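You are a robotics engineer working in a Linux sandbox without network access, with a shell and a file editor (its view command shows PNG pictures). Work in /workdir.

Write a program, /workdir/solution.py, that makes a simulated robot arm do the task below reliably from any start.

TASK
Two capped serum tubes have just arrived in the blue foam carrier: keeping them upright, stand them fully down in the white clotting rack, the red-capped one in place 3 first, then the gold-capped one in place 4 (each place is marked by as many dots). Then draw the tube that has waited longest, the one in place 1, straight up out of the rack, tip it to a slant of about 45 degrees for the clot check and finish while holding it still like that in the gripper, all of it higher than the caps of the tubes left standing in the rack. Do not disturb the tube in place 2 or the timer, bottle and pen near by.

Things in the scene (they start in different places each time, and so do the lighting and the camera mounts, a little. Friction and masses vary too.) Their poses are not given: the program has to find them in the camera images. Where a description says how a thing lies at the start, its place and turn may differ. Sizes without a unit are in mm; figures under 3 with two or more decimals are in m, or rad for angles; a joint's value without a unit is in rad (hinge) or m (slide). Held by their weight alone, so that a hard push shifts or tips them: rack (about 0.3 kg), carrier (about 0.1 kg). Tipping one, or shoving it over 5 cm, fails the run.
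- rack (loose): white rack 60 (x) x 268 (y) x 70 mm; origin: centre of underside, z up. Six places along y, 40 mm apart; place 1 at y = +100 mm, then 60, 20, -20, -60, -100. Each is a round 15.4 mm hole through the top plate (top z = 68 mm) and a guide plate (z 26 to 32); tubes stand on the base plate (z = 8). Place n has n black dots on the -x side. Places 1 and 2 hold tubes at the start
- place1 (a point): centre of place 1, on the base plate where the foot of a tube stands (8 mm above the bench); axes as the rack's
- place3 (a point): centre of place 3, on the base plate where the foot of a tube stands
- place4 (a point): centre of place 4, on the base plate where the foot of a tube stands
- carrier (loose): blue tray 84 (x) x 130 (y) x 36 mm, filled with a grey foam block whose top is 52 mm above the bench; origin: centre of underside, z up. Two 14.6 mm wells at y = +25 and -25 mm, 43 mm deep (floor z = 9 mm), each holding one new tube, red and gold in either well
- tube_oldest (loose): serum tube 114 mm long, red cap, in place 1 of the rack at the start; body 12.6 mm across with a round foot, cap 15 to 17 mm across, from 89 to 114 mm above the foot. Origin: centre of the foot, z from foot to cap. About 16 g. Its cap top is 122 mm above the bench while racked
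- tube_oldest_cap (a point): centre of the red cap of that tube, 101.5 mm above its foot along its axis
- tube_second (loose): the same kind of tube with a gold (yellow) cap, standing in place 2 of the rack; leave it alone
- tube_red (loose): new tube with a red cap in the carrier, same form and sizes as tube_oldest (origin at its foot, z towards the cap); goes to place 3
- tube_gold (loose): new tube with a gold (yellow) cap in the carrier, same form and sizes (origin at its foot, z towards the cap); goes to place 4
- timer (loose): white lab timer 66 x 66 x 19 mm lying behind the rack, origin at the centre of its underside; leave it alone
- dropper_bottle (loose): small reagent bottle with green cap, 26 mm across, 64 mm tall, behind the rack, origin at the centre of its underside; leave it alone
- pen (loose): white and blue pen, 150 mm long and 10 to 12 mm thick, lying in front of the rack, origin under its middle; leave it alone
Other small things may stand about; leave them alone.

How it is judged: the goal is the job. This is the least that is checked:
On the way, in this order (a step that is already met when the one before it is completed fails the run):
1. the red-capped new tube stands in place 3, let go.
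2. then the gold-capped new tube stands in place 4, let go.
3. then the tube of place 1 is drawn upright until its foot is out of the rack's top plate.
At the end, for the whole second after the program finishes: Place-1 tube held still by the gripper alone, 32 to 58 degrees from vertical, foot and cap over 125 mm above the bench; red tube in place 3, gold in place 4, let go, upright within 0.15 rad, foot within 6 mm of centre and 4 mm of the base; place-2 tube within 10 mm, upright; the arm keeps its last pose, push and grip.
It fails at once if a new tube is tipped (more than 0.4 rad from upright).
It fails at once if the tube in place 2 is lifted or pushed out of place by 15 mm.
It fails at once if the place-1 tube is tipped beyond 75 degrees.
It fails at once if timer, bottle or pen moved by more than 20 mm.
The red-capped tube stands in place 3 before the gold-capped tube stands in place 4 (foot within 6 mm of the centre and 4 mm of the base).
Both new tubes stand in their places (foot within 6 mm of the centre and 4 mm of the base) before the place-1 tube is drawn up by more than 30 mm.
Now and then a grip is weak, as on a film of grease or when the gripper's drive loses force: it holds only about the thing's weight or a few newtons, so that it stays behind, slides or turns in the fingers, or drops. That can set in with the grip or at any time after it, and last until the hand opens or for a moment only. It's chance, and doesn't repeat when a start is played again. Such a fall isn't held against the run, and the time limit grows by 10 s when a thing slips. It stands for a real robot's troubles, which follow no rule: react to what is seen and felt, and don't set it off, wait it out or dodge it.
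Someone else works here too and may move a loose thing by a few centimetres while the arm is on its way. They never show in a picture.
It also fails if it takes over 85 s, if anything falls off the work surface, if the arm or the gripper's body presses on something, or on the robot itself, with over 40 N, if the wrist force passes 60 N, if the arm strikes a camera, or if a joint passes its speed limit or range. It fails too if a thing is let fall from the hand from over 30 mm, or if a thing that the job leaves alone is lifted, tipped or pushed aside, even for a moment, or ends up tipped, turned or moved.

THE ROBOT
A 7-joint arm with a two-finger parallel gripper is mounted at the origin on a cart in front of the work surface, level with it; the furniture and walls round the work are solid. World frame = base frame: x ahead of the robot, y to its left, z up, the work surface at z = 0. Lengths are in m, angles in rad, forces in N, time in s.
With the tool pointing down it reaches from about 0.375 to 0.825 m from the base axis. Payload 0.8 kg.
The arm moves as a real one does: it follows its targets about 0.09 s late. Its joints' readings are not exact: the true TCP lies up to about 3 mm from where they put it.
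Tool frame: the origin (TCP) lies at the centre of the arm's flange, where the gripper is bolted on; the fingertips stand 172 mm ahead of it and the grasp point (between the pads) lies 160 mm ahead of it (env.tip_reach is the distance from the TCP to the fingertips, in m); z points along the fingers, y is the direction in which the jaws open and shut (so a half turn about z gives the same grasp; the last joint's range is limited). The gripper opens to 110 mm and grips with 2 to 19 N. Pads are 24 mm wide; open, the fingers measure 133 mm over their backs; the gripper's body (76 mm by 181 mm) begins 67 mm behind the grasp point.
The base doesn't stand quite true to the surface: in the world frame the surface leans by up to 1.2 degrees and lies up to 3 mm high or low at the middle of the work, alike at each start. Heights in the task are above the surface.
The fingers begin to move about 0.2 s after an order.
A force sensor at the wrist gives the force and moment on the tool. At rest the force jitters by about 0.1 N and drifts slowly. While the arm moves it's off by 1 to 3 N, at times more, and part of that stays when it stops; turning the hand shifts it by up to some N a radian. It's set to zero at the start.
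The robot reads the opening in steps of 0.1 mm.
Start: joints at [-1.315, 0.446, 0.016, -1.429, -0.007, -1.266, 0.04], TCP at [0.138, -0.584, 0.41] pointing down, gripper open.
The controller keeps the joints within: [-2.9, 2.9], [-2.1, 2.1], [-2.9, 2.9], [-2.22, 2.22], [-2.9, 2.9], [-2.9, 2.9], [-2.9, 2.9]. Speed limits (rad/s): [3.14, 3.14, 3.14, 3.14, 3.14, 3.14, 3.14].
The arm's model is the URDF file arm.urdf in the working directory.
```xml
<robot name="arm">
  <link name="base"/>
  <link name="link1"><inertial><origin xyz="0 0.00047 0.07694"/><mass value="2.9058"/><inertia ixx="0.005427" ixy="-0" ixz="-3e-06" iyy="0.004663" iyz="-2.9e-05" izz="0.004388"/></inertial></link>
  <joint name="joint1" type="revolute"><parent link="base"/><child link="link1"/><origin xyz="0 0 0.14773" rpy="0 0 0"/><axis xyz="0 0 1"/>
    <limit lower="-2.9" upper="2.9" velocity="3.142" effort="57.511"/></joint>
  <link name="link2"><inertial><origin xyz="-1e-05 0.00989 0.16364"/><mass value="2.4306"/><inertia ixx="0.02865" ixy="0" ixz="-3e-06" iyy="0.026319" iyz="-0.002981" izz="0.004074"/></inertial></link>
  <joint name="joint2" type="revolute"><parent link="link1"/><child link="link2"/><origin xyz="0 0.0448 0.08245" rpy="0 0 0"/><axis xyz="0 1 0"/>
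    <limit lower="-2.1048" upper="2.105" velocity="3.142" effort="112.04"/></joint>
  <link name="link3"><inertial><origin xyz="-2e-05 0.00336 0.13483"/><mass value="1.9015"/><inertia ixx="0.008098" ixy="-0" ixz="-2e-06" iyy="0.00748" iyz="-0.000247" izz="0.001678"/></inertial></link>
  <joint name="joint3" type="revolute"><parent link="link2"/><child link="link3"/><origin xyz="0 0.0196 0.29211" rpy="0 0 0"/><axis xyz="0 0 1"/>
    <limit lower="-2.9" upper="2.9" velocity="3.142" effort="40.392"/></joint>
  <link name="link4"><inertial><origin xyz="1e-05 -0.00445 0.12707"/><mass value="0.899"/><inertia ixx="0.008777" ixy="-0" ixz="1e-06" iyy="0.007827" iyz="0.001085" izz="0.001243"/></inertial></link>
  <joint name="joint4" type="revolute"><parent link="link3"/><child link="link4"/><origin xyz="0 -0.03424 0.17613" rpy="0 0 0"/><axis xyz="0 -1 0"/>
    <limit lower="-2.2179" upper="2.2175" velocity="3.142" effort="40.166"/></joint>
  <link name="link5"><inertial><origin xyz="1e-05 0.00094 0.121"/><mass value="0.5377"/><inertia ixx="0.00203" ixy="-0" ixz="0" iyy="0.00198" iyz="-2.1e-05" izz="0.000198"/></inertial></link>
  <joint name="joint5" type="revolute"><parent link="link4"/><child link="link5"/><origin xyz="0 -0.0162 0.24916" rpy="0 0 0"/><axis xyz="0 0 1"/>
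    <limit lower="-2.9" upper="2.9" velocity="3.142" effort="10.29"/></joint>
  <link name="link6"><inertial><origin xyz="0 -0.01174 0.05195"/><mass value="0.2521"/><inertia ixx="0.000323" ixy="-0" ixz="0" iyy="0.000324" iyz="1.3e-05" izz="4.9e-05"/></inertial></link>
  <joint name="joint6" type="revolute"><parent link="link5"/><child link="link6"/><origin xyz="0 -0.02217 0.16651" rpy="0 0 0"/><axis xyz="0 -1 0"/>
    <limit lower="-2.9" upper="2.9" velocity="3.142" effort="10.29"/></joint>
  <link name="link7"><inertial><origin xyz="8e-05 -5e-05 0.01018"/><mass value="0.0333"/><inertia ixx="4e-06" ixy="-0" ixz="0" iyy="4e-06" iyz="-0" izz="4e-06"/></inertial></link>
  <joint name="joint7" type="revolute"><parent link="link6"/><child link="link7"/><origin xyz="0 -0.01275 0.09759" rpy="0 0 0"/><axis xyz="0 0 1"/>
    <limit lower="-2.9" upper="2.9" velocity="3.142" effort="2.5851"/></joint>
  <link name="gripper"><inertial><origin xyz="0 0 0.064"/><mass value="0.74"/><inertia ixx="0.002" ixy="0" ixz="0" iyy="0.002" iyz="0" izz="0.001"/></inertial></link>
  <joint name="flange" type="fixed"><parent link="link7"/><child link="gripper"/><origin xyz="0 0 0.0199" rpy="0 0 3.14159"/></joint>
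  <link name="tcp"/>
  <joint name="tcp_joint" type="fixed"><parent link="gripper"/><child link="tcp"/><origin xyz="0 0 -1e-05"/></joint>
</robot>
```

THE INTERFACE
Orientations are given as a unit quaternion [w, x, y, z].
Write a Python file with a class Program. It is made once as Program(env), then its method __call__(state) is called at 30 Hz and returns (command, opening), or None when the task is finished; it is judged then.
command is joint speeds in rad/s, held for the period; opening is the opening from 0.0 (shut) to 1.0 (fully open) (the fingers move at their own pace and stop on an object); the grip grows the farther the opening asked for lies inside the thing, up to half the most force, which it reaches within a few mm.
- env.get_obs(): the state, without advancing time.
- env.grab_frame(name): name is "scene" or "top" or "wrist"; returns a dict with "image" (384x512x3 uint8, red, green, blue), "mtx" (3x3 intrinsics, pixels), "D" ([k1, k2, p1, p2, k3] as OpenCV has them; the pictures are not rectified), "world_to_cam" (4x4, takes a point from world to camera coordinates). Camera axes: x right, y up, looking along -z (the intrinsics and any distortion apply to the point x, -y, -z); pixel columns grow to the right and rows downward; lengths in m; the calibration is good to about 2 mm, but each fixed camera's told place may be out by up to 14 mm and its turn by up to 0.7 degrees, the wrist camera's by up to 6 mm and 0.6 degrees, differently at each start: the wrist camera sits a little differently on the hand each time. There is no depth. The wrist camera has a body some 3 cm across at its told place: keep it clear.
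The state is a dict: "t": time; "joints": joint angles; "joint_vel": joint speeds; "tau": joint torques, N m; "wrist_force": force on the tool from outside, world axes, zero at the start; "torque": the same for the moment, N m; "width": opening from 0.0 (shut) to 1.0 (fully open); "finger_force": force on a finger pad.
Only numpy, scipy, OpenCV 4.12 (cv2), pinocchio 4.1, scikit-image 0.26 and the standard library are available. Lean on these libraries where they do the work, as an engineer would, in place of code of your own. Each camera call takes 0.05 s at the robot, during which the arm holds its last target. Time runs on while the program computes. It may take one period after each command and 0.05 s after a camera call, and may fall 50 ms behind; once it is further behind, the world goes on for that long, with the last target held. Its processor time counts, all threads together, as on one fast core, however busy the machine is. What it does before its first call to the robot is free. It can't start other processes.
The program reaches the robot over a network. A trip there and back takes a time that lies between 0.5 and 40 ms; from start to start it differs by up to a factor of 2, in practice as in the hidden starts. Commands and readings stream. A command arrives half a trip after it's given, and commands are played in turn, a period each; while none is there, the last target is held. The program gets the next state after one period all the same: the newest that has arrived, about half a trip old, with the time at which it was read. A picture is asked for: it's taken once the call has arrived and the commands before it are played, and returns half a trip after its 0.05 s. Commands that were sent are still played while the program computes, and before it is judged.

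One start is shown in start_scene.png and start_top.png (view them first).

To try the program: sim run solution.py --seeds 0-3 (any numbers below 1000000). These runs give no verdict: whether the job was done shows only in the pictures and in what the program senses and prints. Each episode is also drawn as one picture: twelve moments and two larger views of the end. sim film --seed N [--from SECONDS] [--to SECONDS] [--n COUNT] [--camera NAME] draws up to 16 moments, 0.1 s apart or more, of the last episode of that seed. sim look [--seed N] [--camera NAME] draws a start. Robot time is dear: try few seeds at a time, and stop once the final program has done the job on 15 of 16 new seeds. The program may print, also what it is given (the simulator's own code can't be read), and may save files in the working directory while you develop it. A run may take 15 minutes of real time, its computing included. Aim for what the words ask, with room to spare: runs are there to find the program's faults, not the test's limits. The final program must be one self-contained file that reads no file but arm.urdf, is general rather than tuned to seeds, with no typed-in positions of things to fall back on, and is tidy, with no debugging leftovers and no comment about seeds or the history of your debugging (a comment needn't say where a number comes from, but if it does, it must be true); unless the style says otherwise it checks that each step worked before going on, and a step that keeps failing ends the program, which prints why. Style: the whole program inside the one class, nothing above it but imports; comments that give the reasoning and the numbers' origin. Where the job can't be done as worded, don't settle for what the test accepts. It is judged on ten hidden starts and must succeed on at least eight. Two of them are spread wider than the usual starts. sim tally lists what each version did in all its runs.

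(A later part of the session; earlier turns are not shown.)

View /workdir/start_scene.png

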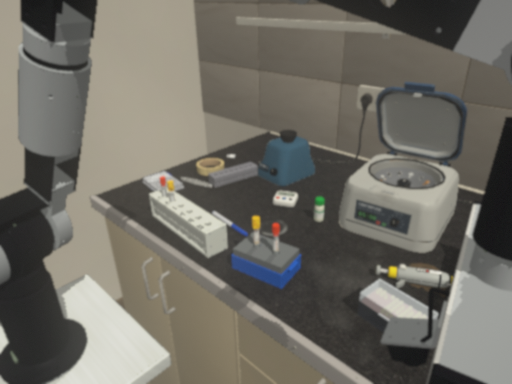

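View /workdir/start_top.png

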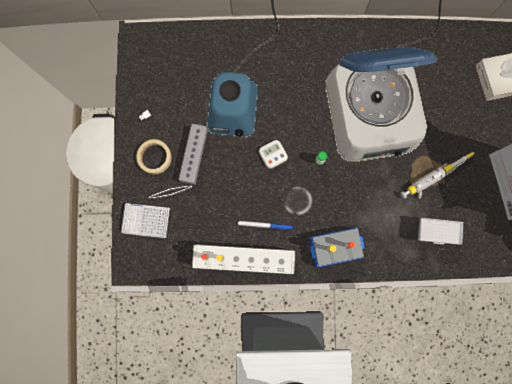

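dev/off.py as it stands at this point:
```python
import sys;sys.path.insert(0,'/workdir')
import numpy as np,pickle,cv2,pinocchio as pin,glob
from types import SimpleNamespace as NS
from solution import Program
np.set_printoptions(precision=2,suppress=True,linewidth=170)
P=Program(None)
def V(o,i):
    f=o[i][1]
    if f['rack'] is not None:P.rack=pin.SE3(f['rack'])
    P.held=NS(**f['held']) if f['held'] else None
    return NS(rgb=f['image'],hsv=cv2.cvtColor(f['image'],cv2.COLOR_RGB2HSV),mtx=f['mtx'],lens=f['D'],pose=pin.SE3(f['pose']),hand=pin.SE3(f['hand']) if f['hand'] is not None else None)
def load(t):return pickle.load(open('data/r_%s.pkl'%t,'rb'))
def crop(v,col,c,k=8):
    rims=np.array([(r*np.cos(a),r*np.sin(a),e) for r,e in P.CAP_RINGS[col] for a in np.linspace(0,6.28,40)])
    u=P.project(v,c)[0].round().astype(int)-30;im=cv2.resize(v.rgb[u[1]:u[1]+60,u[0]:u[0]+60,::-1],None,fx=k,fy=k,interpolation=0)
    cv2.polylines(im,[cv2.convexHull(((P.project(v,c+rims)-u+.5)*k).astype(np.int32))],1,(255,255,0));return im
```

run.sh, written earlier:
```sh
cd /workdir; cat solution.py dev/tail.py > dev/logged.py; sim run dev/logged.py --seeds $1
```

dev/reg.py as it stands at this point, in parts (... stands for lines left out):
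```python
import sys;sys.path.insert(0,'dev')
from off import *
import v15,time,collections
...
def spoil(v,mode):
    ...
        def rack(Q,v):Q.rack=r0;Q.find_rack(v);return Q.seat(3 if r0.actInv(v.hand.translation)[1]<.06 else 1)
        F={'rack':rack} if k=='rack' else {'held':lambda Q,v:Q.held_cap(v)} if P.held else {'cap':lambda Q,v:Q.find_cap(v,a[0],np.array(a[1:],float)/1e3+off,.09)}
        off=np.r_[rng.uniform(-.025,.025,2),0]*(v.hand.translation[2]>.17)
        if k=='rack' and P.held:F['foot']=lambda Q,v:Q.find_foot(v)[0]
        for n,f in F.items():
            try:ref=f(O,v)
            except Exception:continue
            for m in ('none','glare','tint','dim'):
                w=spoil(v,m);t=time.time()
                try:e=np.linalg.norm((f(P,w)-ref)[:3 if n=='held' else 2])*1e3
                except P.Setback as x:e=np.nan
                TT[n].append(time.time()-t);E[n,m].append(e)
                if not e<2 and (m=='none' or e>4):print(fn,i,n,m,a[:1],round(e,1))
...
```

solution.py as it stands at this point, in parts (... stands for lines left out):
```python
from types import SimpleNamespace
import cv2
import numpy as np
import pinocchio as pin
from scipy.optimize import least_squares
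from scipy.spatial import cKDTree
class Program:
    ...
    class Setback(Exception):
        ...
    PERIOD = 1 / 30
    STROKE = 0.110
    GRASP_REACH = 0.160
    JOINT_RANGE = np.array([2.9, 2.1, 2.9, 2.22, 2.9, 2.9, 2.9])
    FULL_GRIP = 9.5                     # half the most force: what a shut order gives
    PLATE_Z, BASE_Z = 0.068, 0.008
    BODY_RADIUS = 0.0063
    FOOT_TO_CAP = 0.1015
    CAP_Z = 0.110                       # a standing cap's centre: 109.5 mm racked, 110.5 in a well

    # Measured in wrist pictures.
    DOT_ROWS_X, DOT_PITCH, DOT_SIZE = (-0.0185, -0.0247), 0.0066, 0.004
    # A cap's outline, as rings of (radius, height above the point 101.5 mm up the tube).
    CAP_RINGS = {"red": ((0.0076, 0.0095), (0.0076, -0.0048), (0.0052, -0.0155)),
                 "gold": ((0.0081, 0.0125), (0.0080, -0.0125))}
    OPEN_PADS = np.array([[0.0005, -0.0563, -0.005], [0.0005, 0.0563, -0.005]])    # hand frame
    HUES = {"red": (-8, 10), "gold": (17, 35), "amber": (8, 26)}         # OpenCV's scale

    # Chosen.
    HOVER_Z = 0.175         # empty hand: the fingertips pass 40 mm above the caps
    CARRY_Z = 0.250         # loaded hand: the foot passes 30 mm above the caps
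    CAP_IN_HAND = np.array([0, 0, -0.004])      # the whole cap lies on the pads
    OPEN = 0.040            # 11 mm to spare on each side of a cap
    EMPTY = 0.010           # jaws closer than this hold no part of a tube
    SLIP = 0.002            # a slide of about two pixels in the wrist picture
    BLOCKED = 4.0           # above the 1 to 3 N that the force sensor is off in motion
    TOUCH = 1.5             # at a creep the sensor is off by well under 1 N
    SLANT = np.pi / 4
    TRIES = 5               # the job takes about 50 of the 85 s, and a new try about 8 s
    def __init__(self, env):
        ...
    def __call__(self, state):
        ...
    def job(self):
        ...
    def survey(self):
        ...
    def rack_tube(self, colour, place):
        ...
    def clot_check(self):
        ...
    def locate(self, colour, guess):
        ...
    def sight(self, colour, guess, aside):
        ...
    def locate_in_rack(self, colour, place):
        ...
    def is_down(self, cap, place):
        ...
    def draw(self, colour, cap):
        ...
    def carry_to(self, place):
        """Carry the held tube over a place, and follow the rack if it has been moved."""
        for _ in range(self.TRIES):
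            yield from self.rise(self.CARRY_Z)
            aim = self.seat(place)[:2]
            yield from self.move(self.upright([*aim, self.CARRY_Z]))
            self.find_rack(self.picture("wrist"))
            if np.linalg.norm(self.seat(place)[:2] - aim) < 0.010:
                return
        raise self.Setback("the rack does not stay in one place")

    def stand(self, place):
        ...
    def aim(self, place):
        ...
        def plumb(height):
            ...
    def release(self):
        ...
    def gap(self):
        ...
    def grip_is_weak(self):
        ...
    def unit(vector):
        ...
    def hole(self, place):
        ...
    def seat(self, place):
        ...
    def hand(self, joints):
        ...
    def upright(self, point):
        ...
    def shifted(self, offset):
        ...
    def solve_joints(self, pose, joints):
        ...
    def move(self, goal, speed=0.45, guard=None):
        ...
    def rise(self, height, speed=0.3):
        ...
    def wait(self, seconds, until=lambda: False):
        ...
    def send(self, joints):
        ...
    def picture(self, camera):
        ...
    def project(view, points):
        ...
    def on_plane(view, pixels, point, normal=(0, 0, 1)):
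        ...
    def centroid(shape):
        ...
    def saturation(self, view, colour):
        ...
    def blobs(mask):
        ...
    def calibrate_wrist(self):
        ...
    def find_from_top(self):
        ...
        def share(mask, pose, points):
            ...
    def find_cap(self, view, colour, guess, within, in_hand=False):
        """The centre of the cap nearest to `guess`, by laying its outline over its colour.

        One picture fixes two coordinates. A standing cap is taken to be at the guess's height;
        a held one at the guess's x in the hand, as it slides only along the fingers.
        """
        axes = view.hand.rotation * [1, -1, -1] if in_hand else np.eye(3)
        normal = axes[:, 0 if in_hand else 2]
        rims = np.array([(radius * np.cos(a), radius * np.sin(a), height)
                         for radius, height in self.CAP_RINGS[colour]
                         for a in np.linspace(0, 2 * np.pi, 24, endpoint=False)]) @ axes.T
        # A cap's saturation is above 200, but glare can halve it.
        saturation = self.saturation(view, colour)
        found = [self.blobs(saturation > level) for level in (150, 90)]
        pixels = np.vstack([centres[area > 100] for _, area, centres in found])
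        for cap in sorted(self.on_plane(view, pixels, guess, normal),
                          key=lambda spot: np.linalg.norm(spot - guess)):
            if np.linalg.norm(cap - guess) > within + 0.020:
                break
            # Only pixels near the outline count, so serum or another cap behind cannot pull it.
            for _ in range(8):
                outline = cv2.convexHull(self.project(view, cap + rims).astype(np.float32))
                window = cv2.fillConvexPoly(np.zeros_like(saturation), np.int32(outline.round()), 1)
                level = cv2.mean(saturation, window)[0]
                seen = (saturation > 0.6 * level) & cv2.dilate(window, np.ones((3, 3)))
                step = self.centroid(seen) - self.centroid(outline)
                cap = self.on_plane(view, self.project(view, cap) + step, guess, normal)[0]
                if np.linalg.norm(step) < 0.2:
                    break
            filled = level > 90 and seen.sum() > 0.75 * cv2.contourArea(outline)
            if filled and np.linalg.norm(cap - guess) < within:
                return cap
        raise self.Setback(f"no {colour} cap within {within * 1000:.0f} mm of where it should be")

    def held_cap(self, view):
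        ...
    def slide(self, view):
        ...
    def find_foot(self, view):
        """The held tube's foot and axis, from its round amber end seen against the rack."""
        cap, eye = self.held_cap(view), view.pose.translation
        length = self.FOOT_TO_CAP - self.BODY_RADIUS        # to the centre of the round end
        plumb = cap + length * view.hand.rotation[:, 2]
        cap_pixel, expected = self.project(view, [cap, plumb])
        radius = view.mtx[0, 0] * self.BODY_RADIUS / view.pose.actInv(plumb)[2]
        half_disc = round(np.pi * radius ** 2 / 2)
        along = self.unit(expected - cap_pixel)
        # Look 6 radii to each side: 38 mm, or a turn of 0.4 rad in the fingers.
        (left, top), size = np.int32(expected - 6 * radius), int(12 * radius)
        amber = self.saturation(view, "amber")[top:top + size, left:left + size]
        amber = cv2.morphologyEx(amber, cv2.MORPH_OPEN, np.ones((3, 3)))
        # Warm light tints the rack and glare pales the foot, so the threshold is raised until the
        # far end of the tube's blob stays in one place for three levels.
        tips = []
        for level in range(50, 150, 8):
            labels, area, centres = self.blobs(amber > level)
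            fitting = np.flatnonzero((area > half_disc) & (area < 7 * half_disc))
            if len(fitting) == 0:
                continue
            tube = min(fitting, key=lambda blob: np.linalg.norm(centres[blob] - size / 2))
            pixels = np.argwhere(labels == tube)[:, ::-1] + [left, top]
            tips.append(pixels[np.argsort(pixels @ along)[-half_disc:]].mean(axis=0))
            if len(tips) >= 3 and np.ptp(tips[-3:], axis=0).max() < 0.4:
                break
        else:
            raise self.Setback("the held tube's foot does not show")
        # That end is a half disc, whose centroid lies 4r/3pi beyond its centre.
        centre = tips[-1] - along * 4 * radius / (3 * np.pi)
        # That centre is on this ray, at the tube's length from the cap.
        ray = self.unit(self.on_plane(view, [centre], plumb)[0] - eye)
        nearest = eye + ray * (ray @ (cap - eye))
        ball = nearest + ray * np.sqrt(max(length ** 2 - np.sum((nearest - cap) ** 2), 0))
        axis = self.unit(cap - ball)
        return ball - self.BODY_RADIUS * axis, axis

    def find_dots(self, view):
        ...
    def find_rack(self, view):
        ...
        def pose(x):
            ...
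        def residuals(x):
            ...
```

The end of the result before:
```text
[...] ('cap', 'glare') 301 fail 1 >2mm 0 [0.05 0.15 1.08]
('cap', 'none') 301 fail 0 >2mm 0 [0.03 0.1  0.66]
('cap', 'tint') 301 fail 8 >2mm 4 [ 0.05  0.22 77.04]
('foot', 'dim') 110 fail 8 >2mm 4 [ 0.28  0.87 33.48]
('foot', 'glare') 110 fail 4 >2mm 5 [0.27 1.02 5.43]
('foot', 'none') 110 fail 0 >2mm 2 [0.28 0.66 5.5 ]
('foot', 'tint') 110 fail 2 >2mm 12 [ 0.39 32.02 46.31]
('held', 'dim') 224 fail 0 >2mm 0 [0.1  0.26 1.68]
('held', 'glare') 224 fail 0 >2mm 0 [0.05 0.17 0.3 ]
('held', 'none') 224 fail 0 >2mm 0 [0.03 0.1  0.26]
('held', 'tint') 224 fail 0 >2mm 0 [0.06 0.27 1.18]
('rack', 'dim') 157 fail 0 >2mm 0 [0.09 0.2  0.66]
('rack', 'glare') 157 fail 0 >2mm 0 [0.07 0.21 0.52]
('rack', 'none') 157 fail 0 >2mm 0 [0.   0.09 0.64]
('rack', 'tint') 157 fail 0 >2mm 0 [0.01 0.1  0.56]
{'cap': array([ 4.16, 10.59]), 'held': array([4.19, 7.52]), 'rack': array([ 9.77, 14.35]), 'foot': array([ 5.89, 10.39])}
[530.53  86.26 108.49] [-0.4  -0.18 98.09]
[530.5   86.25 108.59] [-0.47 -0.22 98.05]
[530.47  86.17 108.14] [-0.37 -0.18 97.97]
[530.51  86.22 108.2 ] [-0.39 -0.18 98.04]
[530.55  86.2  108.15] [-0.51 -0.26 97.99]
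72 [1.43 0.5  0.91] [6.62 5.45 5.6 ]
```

```bash
cd /workdir; python3 - <<'E'
s=open('solution.py').read()
def R(a,b):
    global s
    assert a in s,a
    s=s.replace(a,b)
def B(a,b,new):
    global s
    i=s.index(a);j=s.index(b,i);s=s[:i]+new+s[j:]
B("        # Warm light tints the rack and","        # That centre is on",'''        # Warm light tints the rack and glare pales the foot, so many thresholds are tried. Those
        # count at which a blob ends in a half disc of the tube's radius: its pixels then spread by
        # r/2 across and 0.264 r along, and their centroid lies 4r/3pi beyond the disc's centre.
        directions = np.array([[-along[1], along[0]], along])
        tips = []
        for level in range(50, 190, 8):
            labels, area, _ = self.blobs(amber > level)
            for blob in np.flatnonzero((area > half_disc) & (area < 7 * half_disc)):
                pixels = np.argwhere(labels == blob)[:, ::-1] + [left, top]
                end = pixels[np.argsort(pixels @ along)[-half_disc:]]
                spread = np.std(end @ directions.T, axis=0) / radius
                if np.allclose(spread, [0.5, 0.264], atol=0.05):
                    tips.append(end.mean(axis=0))
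        # High thresholds find the end of the serum instead, so take the farthest tip that at
        # least three thresholds agree on.
        for tip in sorted(tips, key=lambda tip: -tip @ along):
            agreeing = [other for other in tips if np.linalg.norm(other - tip) < 1]
            if len(agreeing) >= 3:
                break
        else:
            raise self.Setback("the held tube's foot does not show")
        centre = np.median(agreeing, axis=0) - along * 4 * radius / (3 * np.pi)
''')
R("centres[area > 100] for","centres[(area > 100) & (area < 2500)] for")
R("# A cap's saturation is above 200, but glare can halve it.","# A cap covers some 400 to 1200 px. Its saturation is above 200, but glare lowers that.")
open('solution.py','w').write(s)
E
sed -i "s/(m=='none' or e>4)/True/" dev/reg.py; OMP_NUM_THREADS=1 python3 dev/reg.py; python3 - <<'E'
import sys;sys.path.insert(0,'dev')
from off import *
ims=[]
for t,i in ((314168,22),(314168,23),(314168,24),(314168,25),(65716,10),(65716,28)):
    v=V(pickle.load(open('old/r_%d.pkl'%t,'rb')),i);im=cv2.resize(v.rgb[175:245,230:280,::-1],None,fx=6,fy=6,interpolation=0)
    try:f,a=P.find_foot(v);u=(P.project(v,f+a*.0063)[0]-[230,175]+.5)*6;cv2.circle(im,tuple(int(x) for x in u),42,(255,255,0))
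    except Exception as e:print(e)
    ims.append(im)
cv2.imwrite('m.png',np.hstack(ims))
E
```

View /workdir/m.png

```text
old/r_264954.pkl 2 cap tint ('red',) nan
old/r_264954.pkl 5 cap tint ('red',) nan
old/r_264954.pkl 8 foot none () nan
old/r_264954.pkl 8 foot glare () nan
old/r_264954.pkl 8 foot tint () nan
old/r_264954.pkl 8 foot dim () nan
old/r_264954.pkl 11 foot tint () 37.6
old/r_264954.pkl 29 foot tint () 21.1
old/r_289496.pkl 4 cap tint ('red',) nan
old/r_289496.pkl 4 cap dim ('red',) 2.5
old/r_289496.pkl 5 cap tint ('red',) 2.2
old/r_289496.pkl 22 foot tint () 26.7
old/r_289496.pkl 30 cap dim ('red',) 75.7
old/r_289496.pkl 31 cap dim ('red',) 76.3
old/r_289496.pkl 33 cap tint ('red',) 77.0
old/r_289496.pkl 33 cap dim ('red',) 77.1
old/r_314168.pkl 9 foot tint () nan
old/r_314168.pkl 11 foot dim () nan
old/r_314168.pkl 22 foot none () 5.5
old/r_314168.pkl 22 foot glare () 5.5
old/r_314168.pkl 22 foot tint () 6.1
old/r_314168.pkl 22 foot dim () nan
old/r_314168.pkl 23 foot none () 2.6
old/r_314168.pkl 23 foot glare () 2.6
old/r_314168.pkl 23 foot tint () 3.2
old/r_314168.pkl 23 foot dim () 2.6
old/r_314168.pkl 24 foot dim () nan
old/r_365054.pkl 2 cap tint ('red',) nan
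old/r_365054.pkl 2 cap dim ('red',) nan
old/r_389612.pkl 2 cap dim ('red',) nan
old/r_389612.pkl 9 foot tint () nan
old/r_426646.pkl 2 cap dim ('red',) nan
old/r_467447.pkl 2 cap dim ('red',) nan
old/r_467447.pkl 13 cap tint ('red',) 76.4
old/r_467447.pkl 30 cap tint ('red',) 74.3
old/r_65716.pkl 9 foot none () 35.3
old/r_65716.pkl 9 foot glare () nan
old/r_65716.pkl 9 foot tint () 35.1
old/r_65716.pkl 9 foot dim () 35.1
old/r_65716.pkl 10 foot glare () nan
old/r_65716.pkl 13 foot glare () nan
old/r_65716.pkl 25 foot tint () nan
old/r_65716.pkl 26 foot glare () nan
old/r_65716.pkl 26 foot tint () nan
old/r_65716.pkl 27 foot glare () nan
old/r_65716.pkl 28 foot glare () nan
old/r_730252.pkl 4 cap tint ('red',) nan
old/r_730252.pkl 6 cap tint ('red',) nan
old/r_730252.pkl 8 foot tint () 21.8
old/r_730252.pkl 9 foot tint () 23.8
old/r_730252.pkl 23 foot tint () 24.6
old/r_82579.pkl 2 cap tint ('red',) nan
old/r_82579.pkl 2 cap dim ('red',) nan
old/r_82579.pkl 22 foot glare () nan
old/r_82579.pkl 22 foot dim () nan
old/r_931630.pkl 2 cap glare ('red',) nan
old/r_931630.pkl 2 cap dim ('red',) nan
old/r_97490.pkl 8 cap tint ('red',) nan
old/r_97490.pkl 8 cap dim ('red',) nan
old/r_97490.pkl 14 foot none () nan
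old/r_97490.pkl 14 foot glare () nan
old/r_97490.pkl 14 foot tint () nan
old/r_97490.pkl 14 foot dim () nan
old/r_97490.pkl 16 foot tint () nan
old/r_97490.pkl 29 foot tint () 30.2
old/r_97490.pkl 46 foot dim () nan
('cap', 'dim') 301 fail 7 >2mm 4 [ 0.07  0.48 77.07]
('cap', 'glare') 301 fail 1 >2mm 0 [0.05 0.15 1.08]
('cap', 'none') 301 fail 0 >2mm 0 [0.03 0.1  0.66]
('cap', 'tint') 301 fail 8 >2mm 4 [ 0.05  0.22 77.04]
('foot', 'dim') 110 fail 7 >2mm 2 [ 0.37  1.01 35.14]
('foot', 'glare') 110 fail 9 >2mm 2 [0.26 0.62 5.54]
('foot', 'none') 110 fail 2 >2mm 3 [ 0.23  0.62 35.26]
('foot', 'tint') 110 fail 7 >2mm 10 [ 0.33 23.62 37.61]
('held', 'dim') 224 fail 0 >2mm 0 [0.1  0.26 1.68]
('held', 'glare') 224 fail 0 >2mm 0 [0.05 0.17 0.3 ]
('held', 'none') 224 fail 0 >2mm 0 [0.03 0.1  0.26]
('held', 'tint') 224 fail 0 >2mm 0 [0.06 0.27 1.18]
('rack', 'dim') 157 fail 0 >2mm 0 [0.09 0.2  0.66]
('rack', 'glare') 157 fail 0 >2mm 0 [0.07 0.21 0.52]
('rack', 'none') 157 fail 0 >2mm 0 [0.   0.09 0.64]
('rack', 'tint') 157 fail 0 >2mm 0 [0.01 0.1  0.56]
{'cap': array([4.04, 9.8 ]), 'held': array([4.15, 8.25]), 'rack': array([ 9.57, 16.05]), 'foot': array([ 8.23, 13.47])}
[530.53  86.26 108.49] [-0.21 -0.21 98.09]
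[530.5   86.25 108.59] [-0.24 -0.25 98.05]
[530.47  86.17 108.14] [-0.3  -0.37 97.97]
[530.51  86.22 108.2 ] [-0.39 -0.25 98.04]
[530.55  86.2  108.15] [-0.37 -0.37 97.99]
72 [1.43 0.5  0.91] [6.62 5.45 5.6 ]
```

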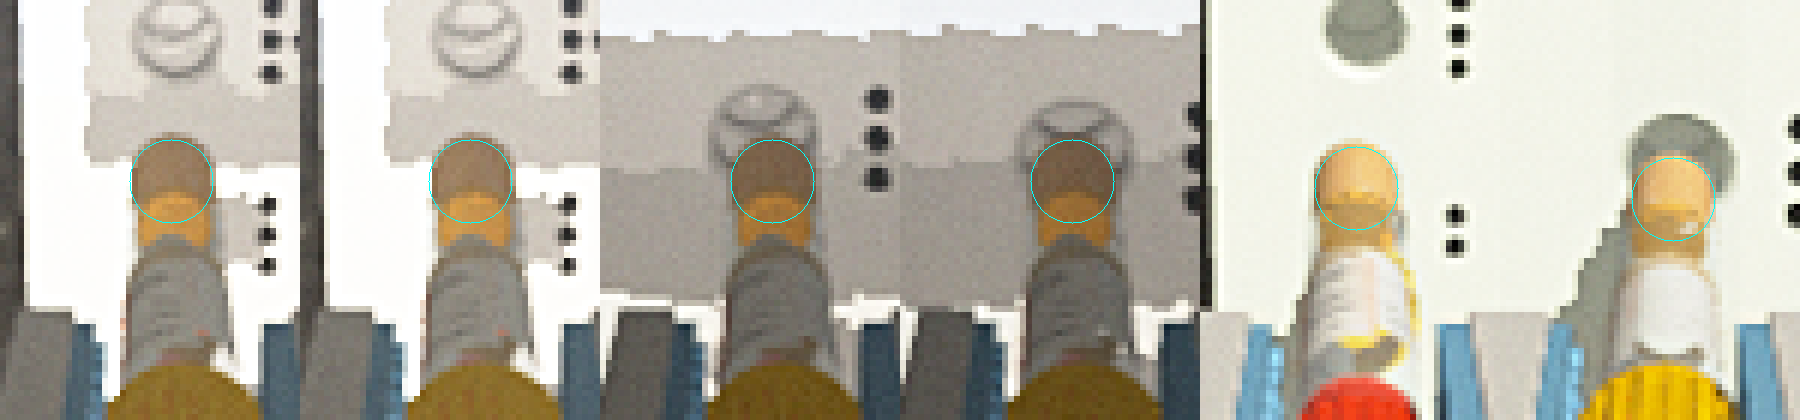

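```bash
cd /workdir; python3 - <<'E'
s=open('solution.py').read()
def R(a,b):
    global s
    assert a in s,a
    s=s.replace(a,b)
def B(a,b,new):
    global s
    i=s.index(a);j=s.index(b,i);s=s[:i]+new+s[j:]
B("        tips = []\n","        # High thresholds",'''        tint = int(np.median(view.hsv[-10:, :, 1]))     # of the grey gripper body in the last rows
        tips = []
        for level in range(tint + 25, 190, 6):
            labels, area, _ = self.blobs(amber > level)
            parts = [np.argwhere(labels == blob)[:, ::-1] + [left, top]
                     for blob in np.flatnonzero(area > half_disc)]
            if not parts:
                break
            tube = min(parts, key=lambda part: np.linalg.norm(part - expected, axis=1).min())
            end = tube[np.argsort(tube @ along)[-half_disc:]]
            if np.allclose(np.std(end @ directions.T, axis=0) / radius, [0.5, 0.264], atol=0.06):
                tips.append(end.mean(axis=0))
''')
R('"amber": (8, 26)','"amber": (4, 24)')
open('solution.py','w').write(s)
E
OMP_NUM_THREADS=1 python3 dev/reg.py | grep -v -E "cap (tint|dim)"; python3 - <<'E'
import sys;sys.path.insert(0,'dev')
from off import *
ims=[]
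for t,i in ((314168,22),(314168,25),(264954,8),(97490,14),(65716,9),(65716,28)):
    v=V(pickle.load(open('old/r_%d.pkl'%t,'rb')),i);im=cv2.resize(v.rgb[175:245,230:280,::-1],None,fx=6,fy=6,interpolation=0)
    try:f,a=P.find_foot(v);u=(P.project(v,f+a*.0063)[0]-[230,175]+.5)*6;cv2.circle(im,tuple(int(x) for x in u),42,(255,255,0))
    except Exception as e:print(e)
    ims.append(im)
cv2.imwrite('m.png',np.hstack(ims))
E
```

View /workdir/m.png

```text
old/r_264954.pkl 8 foot none () nan
old/r_264954.pkl 8 foot glare () nan
old/r_264954.pkl 8 foot dim () nan
old/r_314168.pkl 22 foot none () 5.5
old/r_314168.pkl 22 foot glare () 5.5
old/r_314168.pkl 22 foot tint () 5.5
old/r_314168.pkl 22 foot dim () 5.5
old/r_314168.pkl 23 foot none () 2.7
old/r_314168.pkl 23 foot glare () 2.6
old/r_314168.pkl 23 foot tint () 2.6
old/r_314168.pkl 23 foot dim () 2.7
old/r_365054.pkl 23 foot glare () nan
old/r_65716.pkl 9 foot glare () nan
old/r_65716.pkl 10 foot glare () nan
old/r_65716.pkl 13 foot glare () nan
old/r_65716.pkl 25 foot glare () nan
old/r_65716.pkl 25 foot tint () nan
old/r_65716.pkl 26 foot glare () nan
old/r_65716.pkl 26 foot tint () nan
old/r_65716.pkl 26 foot dim () nan
old/r_65716.pkl 27 foot glare () nan
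old/r_65716.pkl 28 foot glare () nan
old/r_931630.pkl 2 cap glare ('red',) nan
('cap', 'dim') 301 fail 7 >2mm 4 [ 0.07  0.48 77.07]
('cap', 'glare') 301 fail 1 >2mm 0 [0.05 0.15 1.08]
('cap', 'none') 301 fail 0 >2mm 0 [0.03 0.1  0.66]
('cap', 'tint') 301 fail 8 >2mm 4 [ 0.05  0.22 77.04]
('foot', 'dim') 110 fail 2 >2mm 2 [0.31 0.89 5.53]
('foot', 'glare') 110 fail 9 >2mm 2 [0.25 0.6  5.54]
('foot', 'none') 110 fail 1 >2mm 2 [0.22 0.52 5.5 ]
('foot', 'tint') 110 fail 2 >2mm 2 [0.22 0.51 5.5 ]
('held', 'dim') 224 fail 0 >2mm 0 [0.1  0.26 1.68]
('held', 'glare') 224 fail 0 >2mm 0 [0.05 0.17 0.3 ]
('held', 'none') 224 fail 0 >2mm 0 [0.03 0.1  0.26]
('held', 'tint') 224 fail 0 >2mm 0 [0.06 0.27 1.18]
('rack', 'dim') 157 fail 0 >2mm 0 [0.09 0.2  0.66]
('rack', 'glare') 157 fail 0 >2mm 0 [0.07 0.21 0.52]
('rack', 'none') 157 fail 0 >2mm 0 [0.   0.09 0.64]
('rack', 'tint') 157 fail 0 >2mm 0 [0.01 0.1  0.56]
{'cap': array([4.13, 9.62]), 'held': array([4.17, 8.59]), 'rack': array([ 9.64, 14.16]), 'foot': array([ 8.77, 13.35])}
[530.53  86.26 108.49] [-0.45 -0.35 98.09]
[530.5   86.25 108.59] [-0.46 -0.3  98.05]
[530.47  86.17 108.14] [-0.46 -0.3  97.97]
[530.51  86.22 108.2 ] [-0.39 -0.19 98.04]
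[530.55  86.2  108.15] [-0.45 -0.22 97.99]
72 [1.43 0.5  0.91] [6.62 5.45 5.6 ]
the held tube's foot does not show
```

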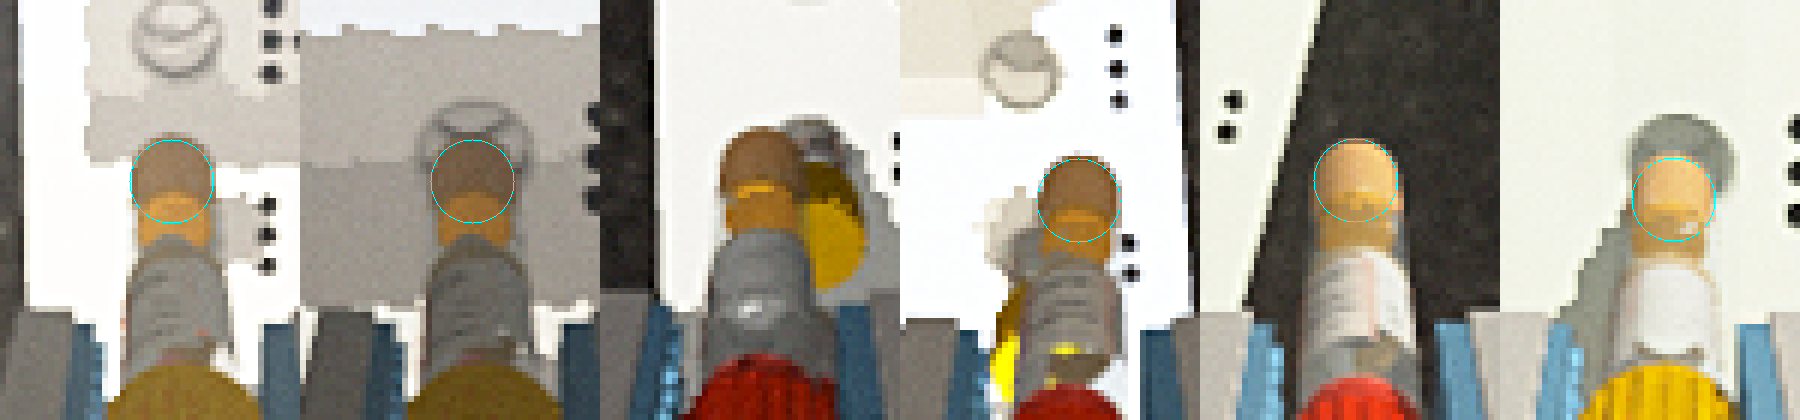

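```bash
cd /workdir; python3 - <<'E'
s=open('solution.py').read()
def R(a,b):
    global s
    assert a in s,a
    s=s.replace(a,b)
R('''            aim = self.seat(place)[:2]
            yield from self.move(self.upright([*aim, self.CARRY_Z]))
''','''            seat = self.seat(place)
            # Each new try stops farther from the neighbour, whose cap can show beside the foot.
            point = seat - 0.004 * self.attempt * self.rack.rotation[:, 1]
            yield from self.move(self.upright([*point[:2], self.CARRY_Z]))
''')
R("np.linalg.norm(self.seat(place)[:2] - aim) < 0.010","np.linalg.norm((self.seat(place) - seat)[:2]) < 0.006")
open('solution.py','w').write(s)
E
awk 'length>100' solution.py; sed -n '/    def saturation/,/    def find_rack/p' solution.py; sim run solution.py --seeds 2000 | grep -v -E "drawn|printed"
```

```text
    def saturation(self, view, colour):
        """The picture's saturation where it has the hue of a colour, and zero elsewhere."""
        low, high = self.HUES[colour]
        hue, sat, value = cv2.split(view.hsv)
        in_hue = (hue.astype(np.int16) - low) % 180 <= high - low
        if colour in self.CAP_RINGS:
            # In direct light the red channel clips: a red cap turns orange, a gold one yellow.
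            orange = (value >= 250) & (hue < 20)
            in_hue = in_hue | orange if colour == "red" else in_hue & ~orange
        return sat * (in_hue & (value > 40))

    @staticmethod
    def blobs(mask):
        """A mask's connected parts: a label picture (-1 outside), their areas and centres."""
        _, labels, stats, centres = cv2.connectedComponentsWithStats(np.uint8(mask), connectivity=4)
        return labels - 1, stats[1:, cv2.CC_STAT_AREA], centres[1:]

    def calibrate_wrist(self):
        """Shift the wrist camera's told place until the open pads appear where they really are.

        What is left is its turn of up to 0.6 degrees, which hardly affects relative measures.
        """
        self.mount = None
        view = self.picture("wrist")
        told = view.pose = self.told_mount = self.hand(self.state["joints"]).actInv(view.pose)
        red, green, blue = cv2.split(cv2.GaussianBlur(view.rgb.astype(np.float32), (3, 3), 0.6))
        # The pads are bluer than the grey gripper body in the last rows, whatever the light.
        blueness = (blue - red) / (blue + red + 10)
        mask = ((blueness > np.median(blueness[-10:]) + 0.09) & (green > 30)).astype(np.uint8)
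        mask = cv2.morphologyEx(mask, cv2.MORPH_OPEN, np.ones((3, 3)))
        outlines = cv2.findContours(mask, cv2.RETR_EXTERNAL, cv2.CHAIN_APPROX_NONE)[0]
        pads = np.reshape([self.centroid(hull) for hull in map(cv2.convexHull, outlines)
                           if 700 < cv2.contourArea(hull) < 1500], (-1, 2))    # a pad: 1050 px
        distances, nearest = cKDTree(pads).query(self.project(view, self.OPEN_PADS))
        if distances.max() > 30:
            raise self.Setback("the finger pads do not show in the wrist picture")
        shift = least_squares(
            lambda x: (self.project(view, self.OPEN_PADS - x) - pads[nearest]).ravel(),
            np.zeros(3), x_scale=0.001).x
        self.mount = pin.SE3(told.rotation, told.translation + shift)

    def find_from_top(self):
        """Find two pairs of a red and a gold cap: one on a white bar, one within a blue rim."""
        view = self.picture("top")
        caps = {}
        for colour in self.CAP_RINGS:
            # A cap covers about 35 px. Each new try accepts paler ones, in case of glare.
            _, area, centres = self.blobs(self.saturation(view, colour) > 110 - 12 * self.attempt)
            caps[colour] = self.on_plane(view, centres[(area > 7) & (area < 130)],
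                                         np.array([0, 0, self.CAP_Z]))
        white = cv2.inRange(view.hsv, (0, 0, 130), (180, 80, 255))
        blue = cv2.dilate(cv2.inRange(view.hsv, (100, 110, 50), (125, 255, 255)), np.ones((7, 7)))
        # Test points: beside the rack's holes, and on the short sides of the carrier's tray.
        plate = [(x, y, self.PLATE_Z) for x in (-0.012, 0.015)
                 for y in np.linspace(-0.12, 0.12, 25)]
        rim = [(x, y, 0.036) for x in np.linspace(-0.035, 0.035, 8) for y in (-0.065, 0.065)]

        def share(mask, pose, points):
            pixels = self.project(view, points @ pose.rotation.T + pose.translation)
            hits = cv2.remap(mask, pixels[None].astype(np.float32), None, cv2.INTER_LINEAR)
            return hits.mean() / 255

        racks, carriers = [(0, None)], [(0, None)]
        for red in caps["red"]:
            for gold in caps["gold"]:
                apart = red - gold
                yaw, middle = np.arctan2(-apart[0], apart[1]), (red + gold) * [0.5, 0.5, 0]
                if abs(np.linalg.norm(apart) - 0.050) < 0.014:
                    pose = pin.SE3(pin.rpy.rpyToMatrix(0, 0, yaw), middle)
                    carriers.append((share(blue, pose, rim), {"red": red, "gold": gold}))
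                if abs(np.linalg.norm(apart) - 0.040) < 0.012:
                    # Leaning tubes give the rack's direction only roughly.
                    for off in sorted(np.linspace(-0.24, 0.24, 13), key=abs):
                        turn = pin.rpy.rpyToMatrix(0, 0, yaw + off)
                        pose = pin.SE3(turn, middle - 0.080 * turn[:, 1])
                        racks.append((share(white, pose, plate), pose))
        on_white, self.rack = max(racks, key=lambda found: found[0])
        on_blue, self.in_carrier = max(carriers, key=lambda found: found[0])
        if on_white < 0.6:
            raise self.Setback("no white rack with a red and a gold cap in the top picture")
        if on_blue < 0.25:
            raise self.Setback("no blue carrier with a red and a gold cap in the top picture")

    def find_cap(self, view, colour, guess, within, in_hand=False):
        """The centre of the cap nearest to `guess`, by laying its outline over its colour.

        One picture fixes two coordinates. A standing cap is taken to be at the guess's height;
        a held one at the guess's x in the hand, as it slides only along the fingers.
        """
        axes = view.hand.rotation * [1, -1, -1] if in_hand else np.eye(3)
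        normal = axes[:, 0 if in_hand else 2]
        rims = np.array([(radius * np.cos(a), radius * np.sin(a), height)
                         for radius, height in self.CAP_RINGS[colour]
                         for a in np.linspace(0, 2 * np.pi, 24, endpoint=False)]) @ axes.T
        # A cap covers some 400 to 1200 px. Its saturation is above 200, but glare lowers that.
        saturation = self.saturation(view, colour)
        found = [self.blobs(saturation > level) for level in (150, 90)]
        pixels = np.vstack([centres[(area > 100) & (area < 2500)] for _, area, centres in found])
        for cap in sorted(self.on_plane(view, pixels, guess, normal),
                          key=lambda spot: np.linalg.norm(spot - guess)):
            if np.linalg.norm(cap - guess) > within + 0.020:
                break
            # Only pixels near the outline count, so serum or another cap behind cannot pull it.
            for _ in range(8):
                outline = cv2.convexHull(self.project(view, cap + rims).astype(np.float32))
                window = cv2.fillConvexPoly(np.zeros_like(saturation), np.int32(outline.round()), 1)
                level = cv2.mean(saturation, window)[0]
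                seen = (saturation > 0.6 * level) & cv2.dilate(window, np.ones((3, 3)))
                step = self.centroid(seen) - self.centroid(outline)
                cap = self.on_plane(view, self.project(view, cap) + step, guess, normal)[0]
                if np.linalg.norm(step) < 0.2:
                    break
            filled = level > 90 and seen.sum() > 0.75 * cv2.contourArea(outline)
            if filled and np.linalg.norm(cap - guess) < within:
                return cap
        raise self.Setback(f"no {colour} cap within {within * 1000:.0f} mm of where it should be")

    def held_cap(self, view):
        return self.find_cap(view, self.held.colour, view.hand.act(self.held.cap), 0.035, True)

    def slide(self, view):
        """How far the held tube has slid out of the fingers since it was gripped."""
        return view.hand.actInv(self.held_cap(view))[2] - self.held.cap[2]

    def find_foot(self, view):
        """The held tube's foot and axis, from its round amber end seen against the rack."""
        cap, eye = self.held_cap(view), view.pose.translation
        length = self.FOOT_TO_CAP - self.BODY_RADIUS        # to the centre of the round end
        plumb = cap + length * view.hand.rotation[:, 2]
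        cap_pixel, expected = self.project(view, [cap, plumb])
        radius = view.mtx[0, 0] * self.BODY_RADIUS / view.pose.actInv(plumb)[2]
        half_disc = round(np.pi * radius ** 2 / 2)
        along = self.unit(expected - cap_pixel)
        # Look 6 radii to each side: 38 mm, or a turn of 0.4 rad in the fingers.
        (left, top), size = np.int32(expected - 6 * radius), int(12 * radius)
        amber = self.saturation(view, "amber")[top:top + size, left:left + size]
        amber = cv2.morphologyEx(amber, cv2.MORPH_OPEN, np.ones((3, 3)))
        # Warm light tints the rack and glare pales the foot, so many thresholds are tried. Those
        # count at which a blob ends in a half disc of the tube's radius: its pixels then spread by
        # r/2 across and 0.264 r along, and their centroid lies 4r/3pi beyond the disc's centre.
        directions = np.array([[-along[1], along[0]], along])
        tint = int(np.median(view.hsv[-10:, :, 1]))     # of the grey gripper body in the last rows
        tips = []
        for level in range(tint + 25, 190, 6):
            labels, area, _ = self.blobs(amber > level)
            parts = [np.argwhere(labels == blob)[:, ::-1] + [left, top]
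                     for blob in np.flatnonzero(area > half_disc)]
            if not parts:
                break
            tube = min(parts, key=lambda part: np.linalg.norm(part - expected, axis=1).min())
            end = tube[np.argsort(tube @ along)[-half_disc:]]
            if np.allclose(np.std(end @ directions.T, axis=0) / radius, [0.5, 0.264], atol=0.06):
                tips.append(end.mean(axis=0))
        # High thresholds find the end of the serum instead, so take the farthest tip that at
        # least three thresholds agree on.
        for tip in sorted(tips, key=lambda tip: -tip @ along):
            agreeing = [other for other in tips if np.linalg.norm(other - tip) < 1]
            if len(agreeing) >= 3:
                break
        else:
            raise self.Setback("the held tube's foot does not show")
        centre = np.median(agreeing, axis=0) - along * 4 * radius / (3 * np.pi)
        # That centre is on this ray, at the tube's length from the cap.
        ray = self.unit(self.on_plane(view, [centre], plumb)[0] - eye)
        nearest = eye + ray * (ray @ (cap - eye))
        ball = nearest + ray * np.sqrt(max(length ** 2 - np.sum((nearest - cap) ** 2), 0))
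        axis = self.unit(cap - ball)
        return ball - self.BODY_RADIUS * axis, axis

    def find_dots(self, view):
        """The pixels of small black spots on a light ground."""
        size = view.mtx[0, 0] * self.DOT_SIZE / (view.pose.translation[2] - self.PLATE_Z)
        grey = cv2.cvtColor(view.rgb, cv2.COLOR_RGB2GRAY)
        width = int(1.6 * size + 2) | 1
        ground = cv2.morphologyEx(grey, cv2.MORPH_CLOSE,
                                  cv2.getStructuringElement(cv2.MORPH_ELLIPSE, (width, width)))
        # A dot has about 25 % of the plate's brightness, but 50 % or more under glare, so spots
        # are gathered from the darkest up. The other two limits keep out the bench's grain.
        plain = (ground > 80) & (ground - grey > 30)
        spots = np.empty((0, 2))
        for share in (0.4, 0.55, 0.7, 0.85):
            _, area, centres = self.blobs(plain & (grey < share * ground))
            fill = area / (np.pi / 4 * size ** 2)
            centres = centres[(fill > 0.35) & (fill < 1.8)]
            spots = np.vstack([spots, centres[cKDTree(spots).query(centres)[0] > size]])
        return spots

    def find_rack(self, view):
seed 2000: ran (47.72 s)
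  peaks (forces smoothed over 0.04 s; joint_speed as a share of its limit): {'wrist_N': 6.33, 'joint_speed': 0.41}
    Done: both new tubes are racked and the oldest is held at a slant.
1 run
```

```bash
cd /workdir; sed -i 's/(ground > 80)/(ground > 60)/' solution.py; OMP_NUM_THREADS=1 python3 dev/reg.py | grep -E "rack"
for s in $(seq 200 239); do p=$(sim look --seed $s --camera top | awk '{print $2}'); mv $p looks/t$s.png; done
python3 - <<'E'
import sys;sys.path.insert(0,'dev')
from off import *
v=V(load(832378),1);n=0
for fn in sorted(glob.glob('looks/t*')):
    v.rgb=cv2.imread(fn)[...,::-1].copy();v.hsv=cv2.cvtColor(v.rgb,cv2.COLOR_RGB2HSV);P.picture=lambda c:v
    try:P.find_from_top();n+=abs(pin.rpy.matrixToRpy(P.rack.rotation)[2])<.6 and P.in_carrier['red'][1]<0
    except Exception as e:print(fn,e)
print(n,len(glob.glob('looks/t*')))
v=V(load(832378),10);v.rgb=v.rgb*0;v.hsv=v.hsv*0
for f in (P.find_rack,P.find_foot):
    try:f(v)
    except P.Setback as e:print('blank picture:',e)
E
```

```text
('rack', 'dim') 157 fail 0 >2mm 0 [0.09 0.2  0.66]
('rack', 'glare') 157 fail 0 >2mm 0 [0.07 0.21 0.52]
('rack', 'none') 157 fail 0 >2mm 0 [0.   0.09 0.64]
('rack', 'tint') 157 fail 0 >2mm 0 [0.01 0.1  0.56]
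{'cap': array([ 3.97, 10.57]), 'held': array([4.04, 8.02]), 'rack': array([ 9.8 , 15.01]), 'foot': array([ 8.41, 12.88])}
88 88
blank picture: the rack's dots do not show
blank picture: no red cap within 35 mm of where it should be
```

```bash
cd /workdir; sim run solution.py --seeds 3000-3007 | grep -v -E "drawn|printed"; sim tally | tail -1
```

```text
seed 3000: ran (49.02 s)
  peaks (forces smoothed over 0.04 s; joint_speed as a share of its limit): {'wrist_N': 6.6, 'joint_speed': 0.38}
    The tube slid 3 mm in the fingers; the aim allows for that.
    Done: both new tubes are racked and the oldest is held at a slant.
seed 3001: ran (47.75 s)
  peaks (forces smoothed over 0.04 s; joint_speed as a share of its limit): {'wrist_N': 4.5, 'joint_speed': 0.32}
    Done: both new tubes are racked and the oldest is held at a slant.
seed 3002: ran (66.25 s)
  peaks (forces smoothed over 0.04 s; joint_speed as a share of its limit): {'wrist_N': 5.26, 'joint_speed': 0.36}
    27.9 s, racking the gold tube: the grip was weak, so the tube was set down again
    36.5 s, racking the gold tube: the grip was weak, so the tube was set down again
    Done: both new tubes are racked and the oldest is held at a slant.
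seed 3003: ran (47.25 s)
  peaks (forces smoothed over 0.04 s; joint_speed as a share of its limit): {'wrist_N': 6.14, 'joint_speed': 0.38}
    Done: both new tubes are racked and the oldest is held at a slant.
seed 3004: ran (49.43 s)
  peaks (forces smoothed over 0.04 s; joint_speed as a share of its limit): {'wrist_N': 4.78, 'joint_speed': 0.34}
    Done: both new tubes are racked and the oldest is held at a slant.
seed 3005: ran (57.93 s)
  peaks (forces smoothed over 0.04 s; joint_speed as a share of its limit): {'wrist_N': 6.7, 'joint_speed': 0.31}
    10.0 s, racking the red tube: the grip was weak, so the tube was set down again
    Done: both new tubes are racked and the oldest is held at a slant.
seed 3006: ran (56.14 s)
  peaks (forces smoothed over 0.04 s; joint_speed as a share of its limit): {'wrist_N': 5.26, 'joint_speed': 0.34}
    27.5 s, racking the gold tube: the grip was weak, so the tube was set down again
    Done: both new tubes are racked and the oldest is held at a slant.
seed 3007: ran (49.46 s)
  peaks (forces smoothed over 0.04 s; joint_speed as a share of its limit): {'wrist_N': 6.35, 'joint_speed': 0.41}
    27.7 s, racking the gold tube: the held tube's foot does not show
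    28.4 s, racking the gold tube: the held tube's foot does not show
    29.2 s, racking the gold tube: the held tube's foot does not show
    Done: both new tubes are racked and the oldest is held at a slant.
8 run
version 17, solution.py as it stands: 8 runs, on seeds 3000-3007; peak wrist force 7 N, highest fall 0 mm, largest shift of a thing to be left alone 0 mm
```

```bash
cd /workdir; mv data/r_* old/; bash dev/run.sh 3007 | grep -v drawn; python3 - <<'E'
import sys;sys.path.insert(0,'dev')
from off import *
o=pickle.load(open(glob.glob('data/r_*.pkl')[0],'rb'));ims=[]
for i in range(8,len(o)-3):
    v=V(o,i)
    if P.held and P.held.colour=='gold' and v.hand.translation[2]>.16:
        try:print(i,v.hand.actInv(P.find_foot(v)[0])*1e3,end=' ')
        except Exception as e:print(i,e);print(v.hsv[192:218,254].T)
        print('tint',np.median(v.hsv[-10:,:,1]))
        z=lambda a:cv2.resize(a[175:245,230:280],None,fx=6,fy=6,interpolation=0)
        ims.append(np.vstack([z(v.rgb[...,::-1]),z(np.dstack([P.saturation(v,'amber')]*3))]))
cv2.imwrite('m.png',np.hstack(ims[1::2]+ims[-2:-1]))
E
```

View /workdir/m.png

```text
seed 3007: ran (49.46 s)
  peaks (forces smoothed over 0.04 s; joint_speed as a share of its limit): {'wrist_N': 6.35, 'joint_speed': 0.41}
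  printed:
    27.7 s, racking the gold tube: the held tube's foot does not show
    28.4 s, racking the gold tube: the held tube's foot does not show
    29.2 s, racking the gold tube: the held tube's foot does not show
    Done: both new tubes are racked and the oldest is held at a slant.
      [dev] tag 604323
1 run
22 the held tube's foot does not show
[[100 105  90   0  17  15  15  15  15  14  15  15  17  16  17  16  16  16  16  16  17  16  19  16  22  22]
 [  3   2   2   0  58 141 120 112 114 117 114 116 134 148 171 174 163 164 178 182 186 155  63  64  34  42]
 [253 253 255 255 189 137 147 150 148 153 148 149 139 155 200 214 191 200 216 211 218 199 125 128 142 140]]
tint 56.0
23 the held tube's foot does not show
[[100 105  90   0  17  14  15  15  15  14  14  14  16  15  16  16  16  16  16  16  16  16  19  17  20  16]
 [  3   2   2   0  57 135 125 106 110 117 113 121 127 143 169 178 162 165 178 181 177 162  60  59  35  40]
 [254 253 255 255 188 138 149 151 150 148 149 147 149 161 198 211 190 199 216 214 221 198 123 125 147 141]]
tint 56.0
24 the held tube's foot does not show
[[ 90 100  90   0  16  15  14  14  16  13  15  15  16  15  16  17  17  17  16  16  17  16  17  18  20  23]
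 [  2   3   2   0  61 140 121 120 113 116 119 120 132 155 164 180 163 168 186 179 191 163  62  57  38  32]
 [255 254 255 255 191 138 146 153 147 150 144 147 143 153 199 211 194 200 210 219 214 194 116 130 142 137]]
tint 56.0
25 the held tube's foot does not show
[[ 90 100  90   0  18  15  14  15  15  15  15  15  17  16  16  16  16  17  17  16  16  15  18  17  20  16]
 [  1   3   2   0  61 138 124 120 114 117 119 106 128 150 169 174 161 165 181 182 180 155  53  61  37  39]
 [255 254 255 255 189 135 142 144 146 148 146 149 145 151 199 211 193 199 217 213 221 201 116 133 146 145]]
tint 56.0
26 [-1.19 -0.68 98.33] tint 56.0
27 the held tube's foot does not show
[[ 33  36  34   0  17  15  14  13  16  15  15  14  15  16  17  16  16  16  16  16  17  15  17  16  22  20]
 [ 46  25   7   0  59 145 114 109 119 124 113 120 127 144 176 182 160 166 181 188 189 158  69  65  42  36]
 [187 252 252 255 191 137 147 154 150 146 144 149 145 159 197 211 196 197 211 212 216 197 118 126 141 141]]
tint 56.0
28 the held tube's foot does not show
[[ 27  23  24  31  20  13  14  14  15  16  15  14  16  16  16  16  16  16  16  16  17  15  17  16  21  16]
 [ 47  53  56  51  88 131 122 115 123 121 118 122 134 144 168 181 157 170 184 184 187 156  62  63  35  43]
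 [232 230 179 191 192 144 144 149 147 148 149 148 143 154 203 211 195 197 212 220 218 198 119 129 140 138]]
tint 56.0
29 [-0.68 -0.66 98.3 ] tint 56.0
30 [-0.18 -0.72 97.39] tint 57.0
31 [-0.45 -0.82 98.23] tint 57.0
```

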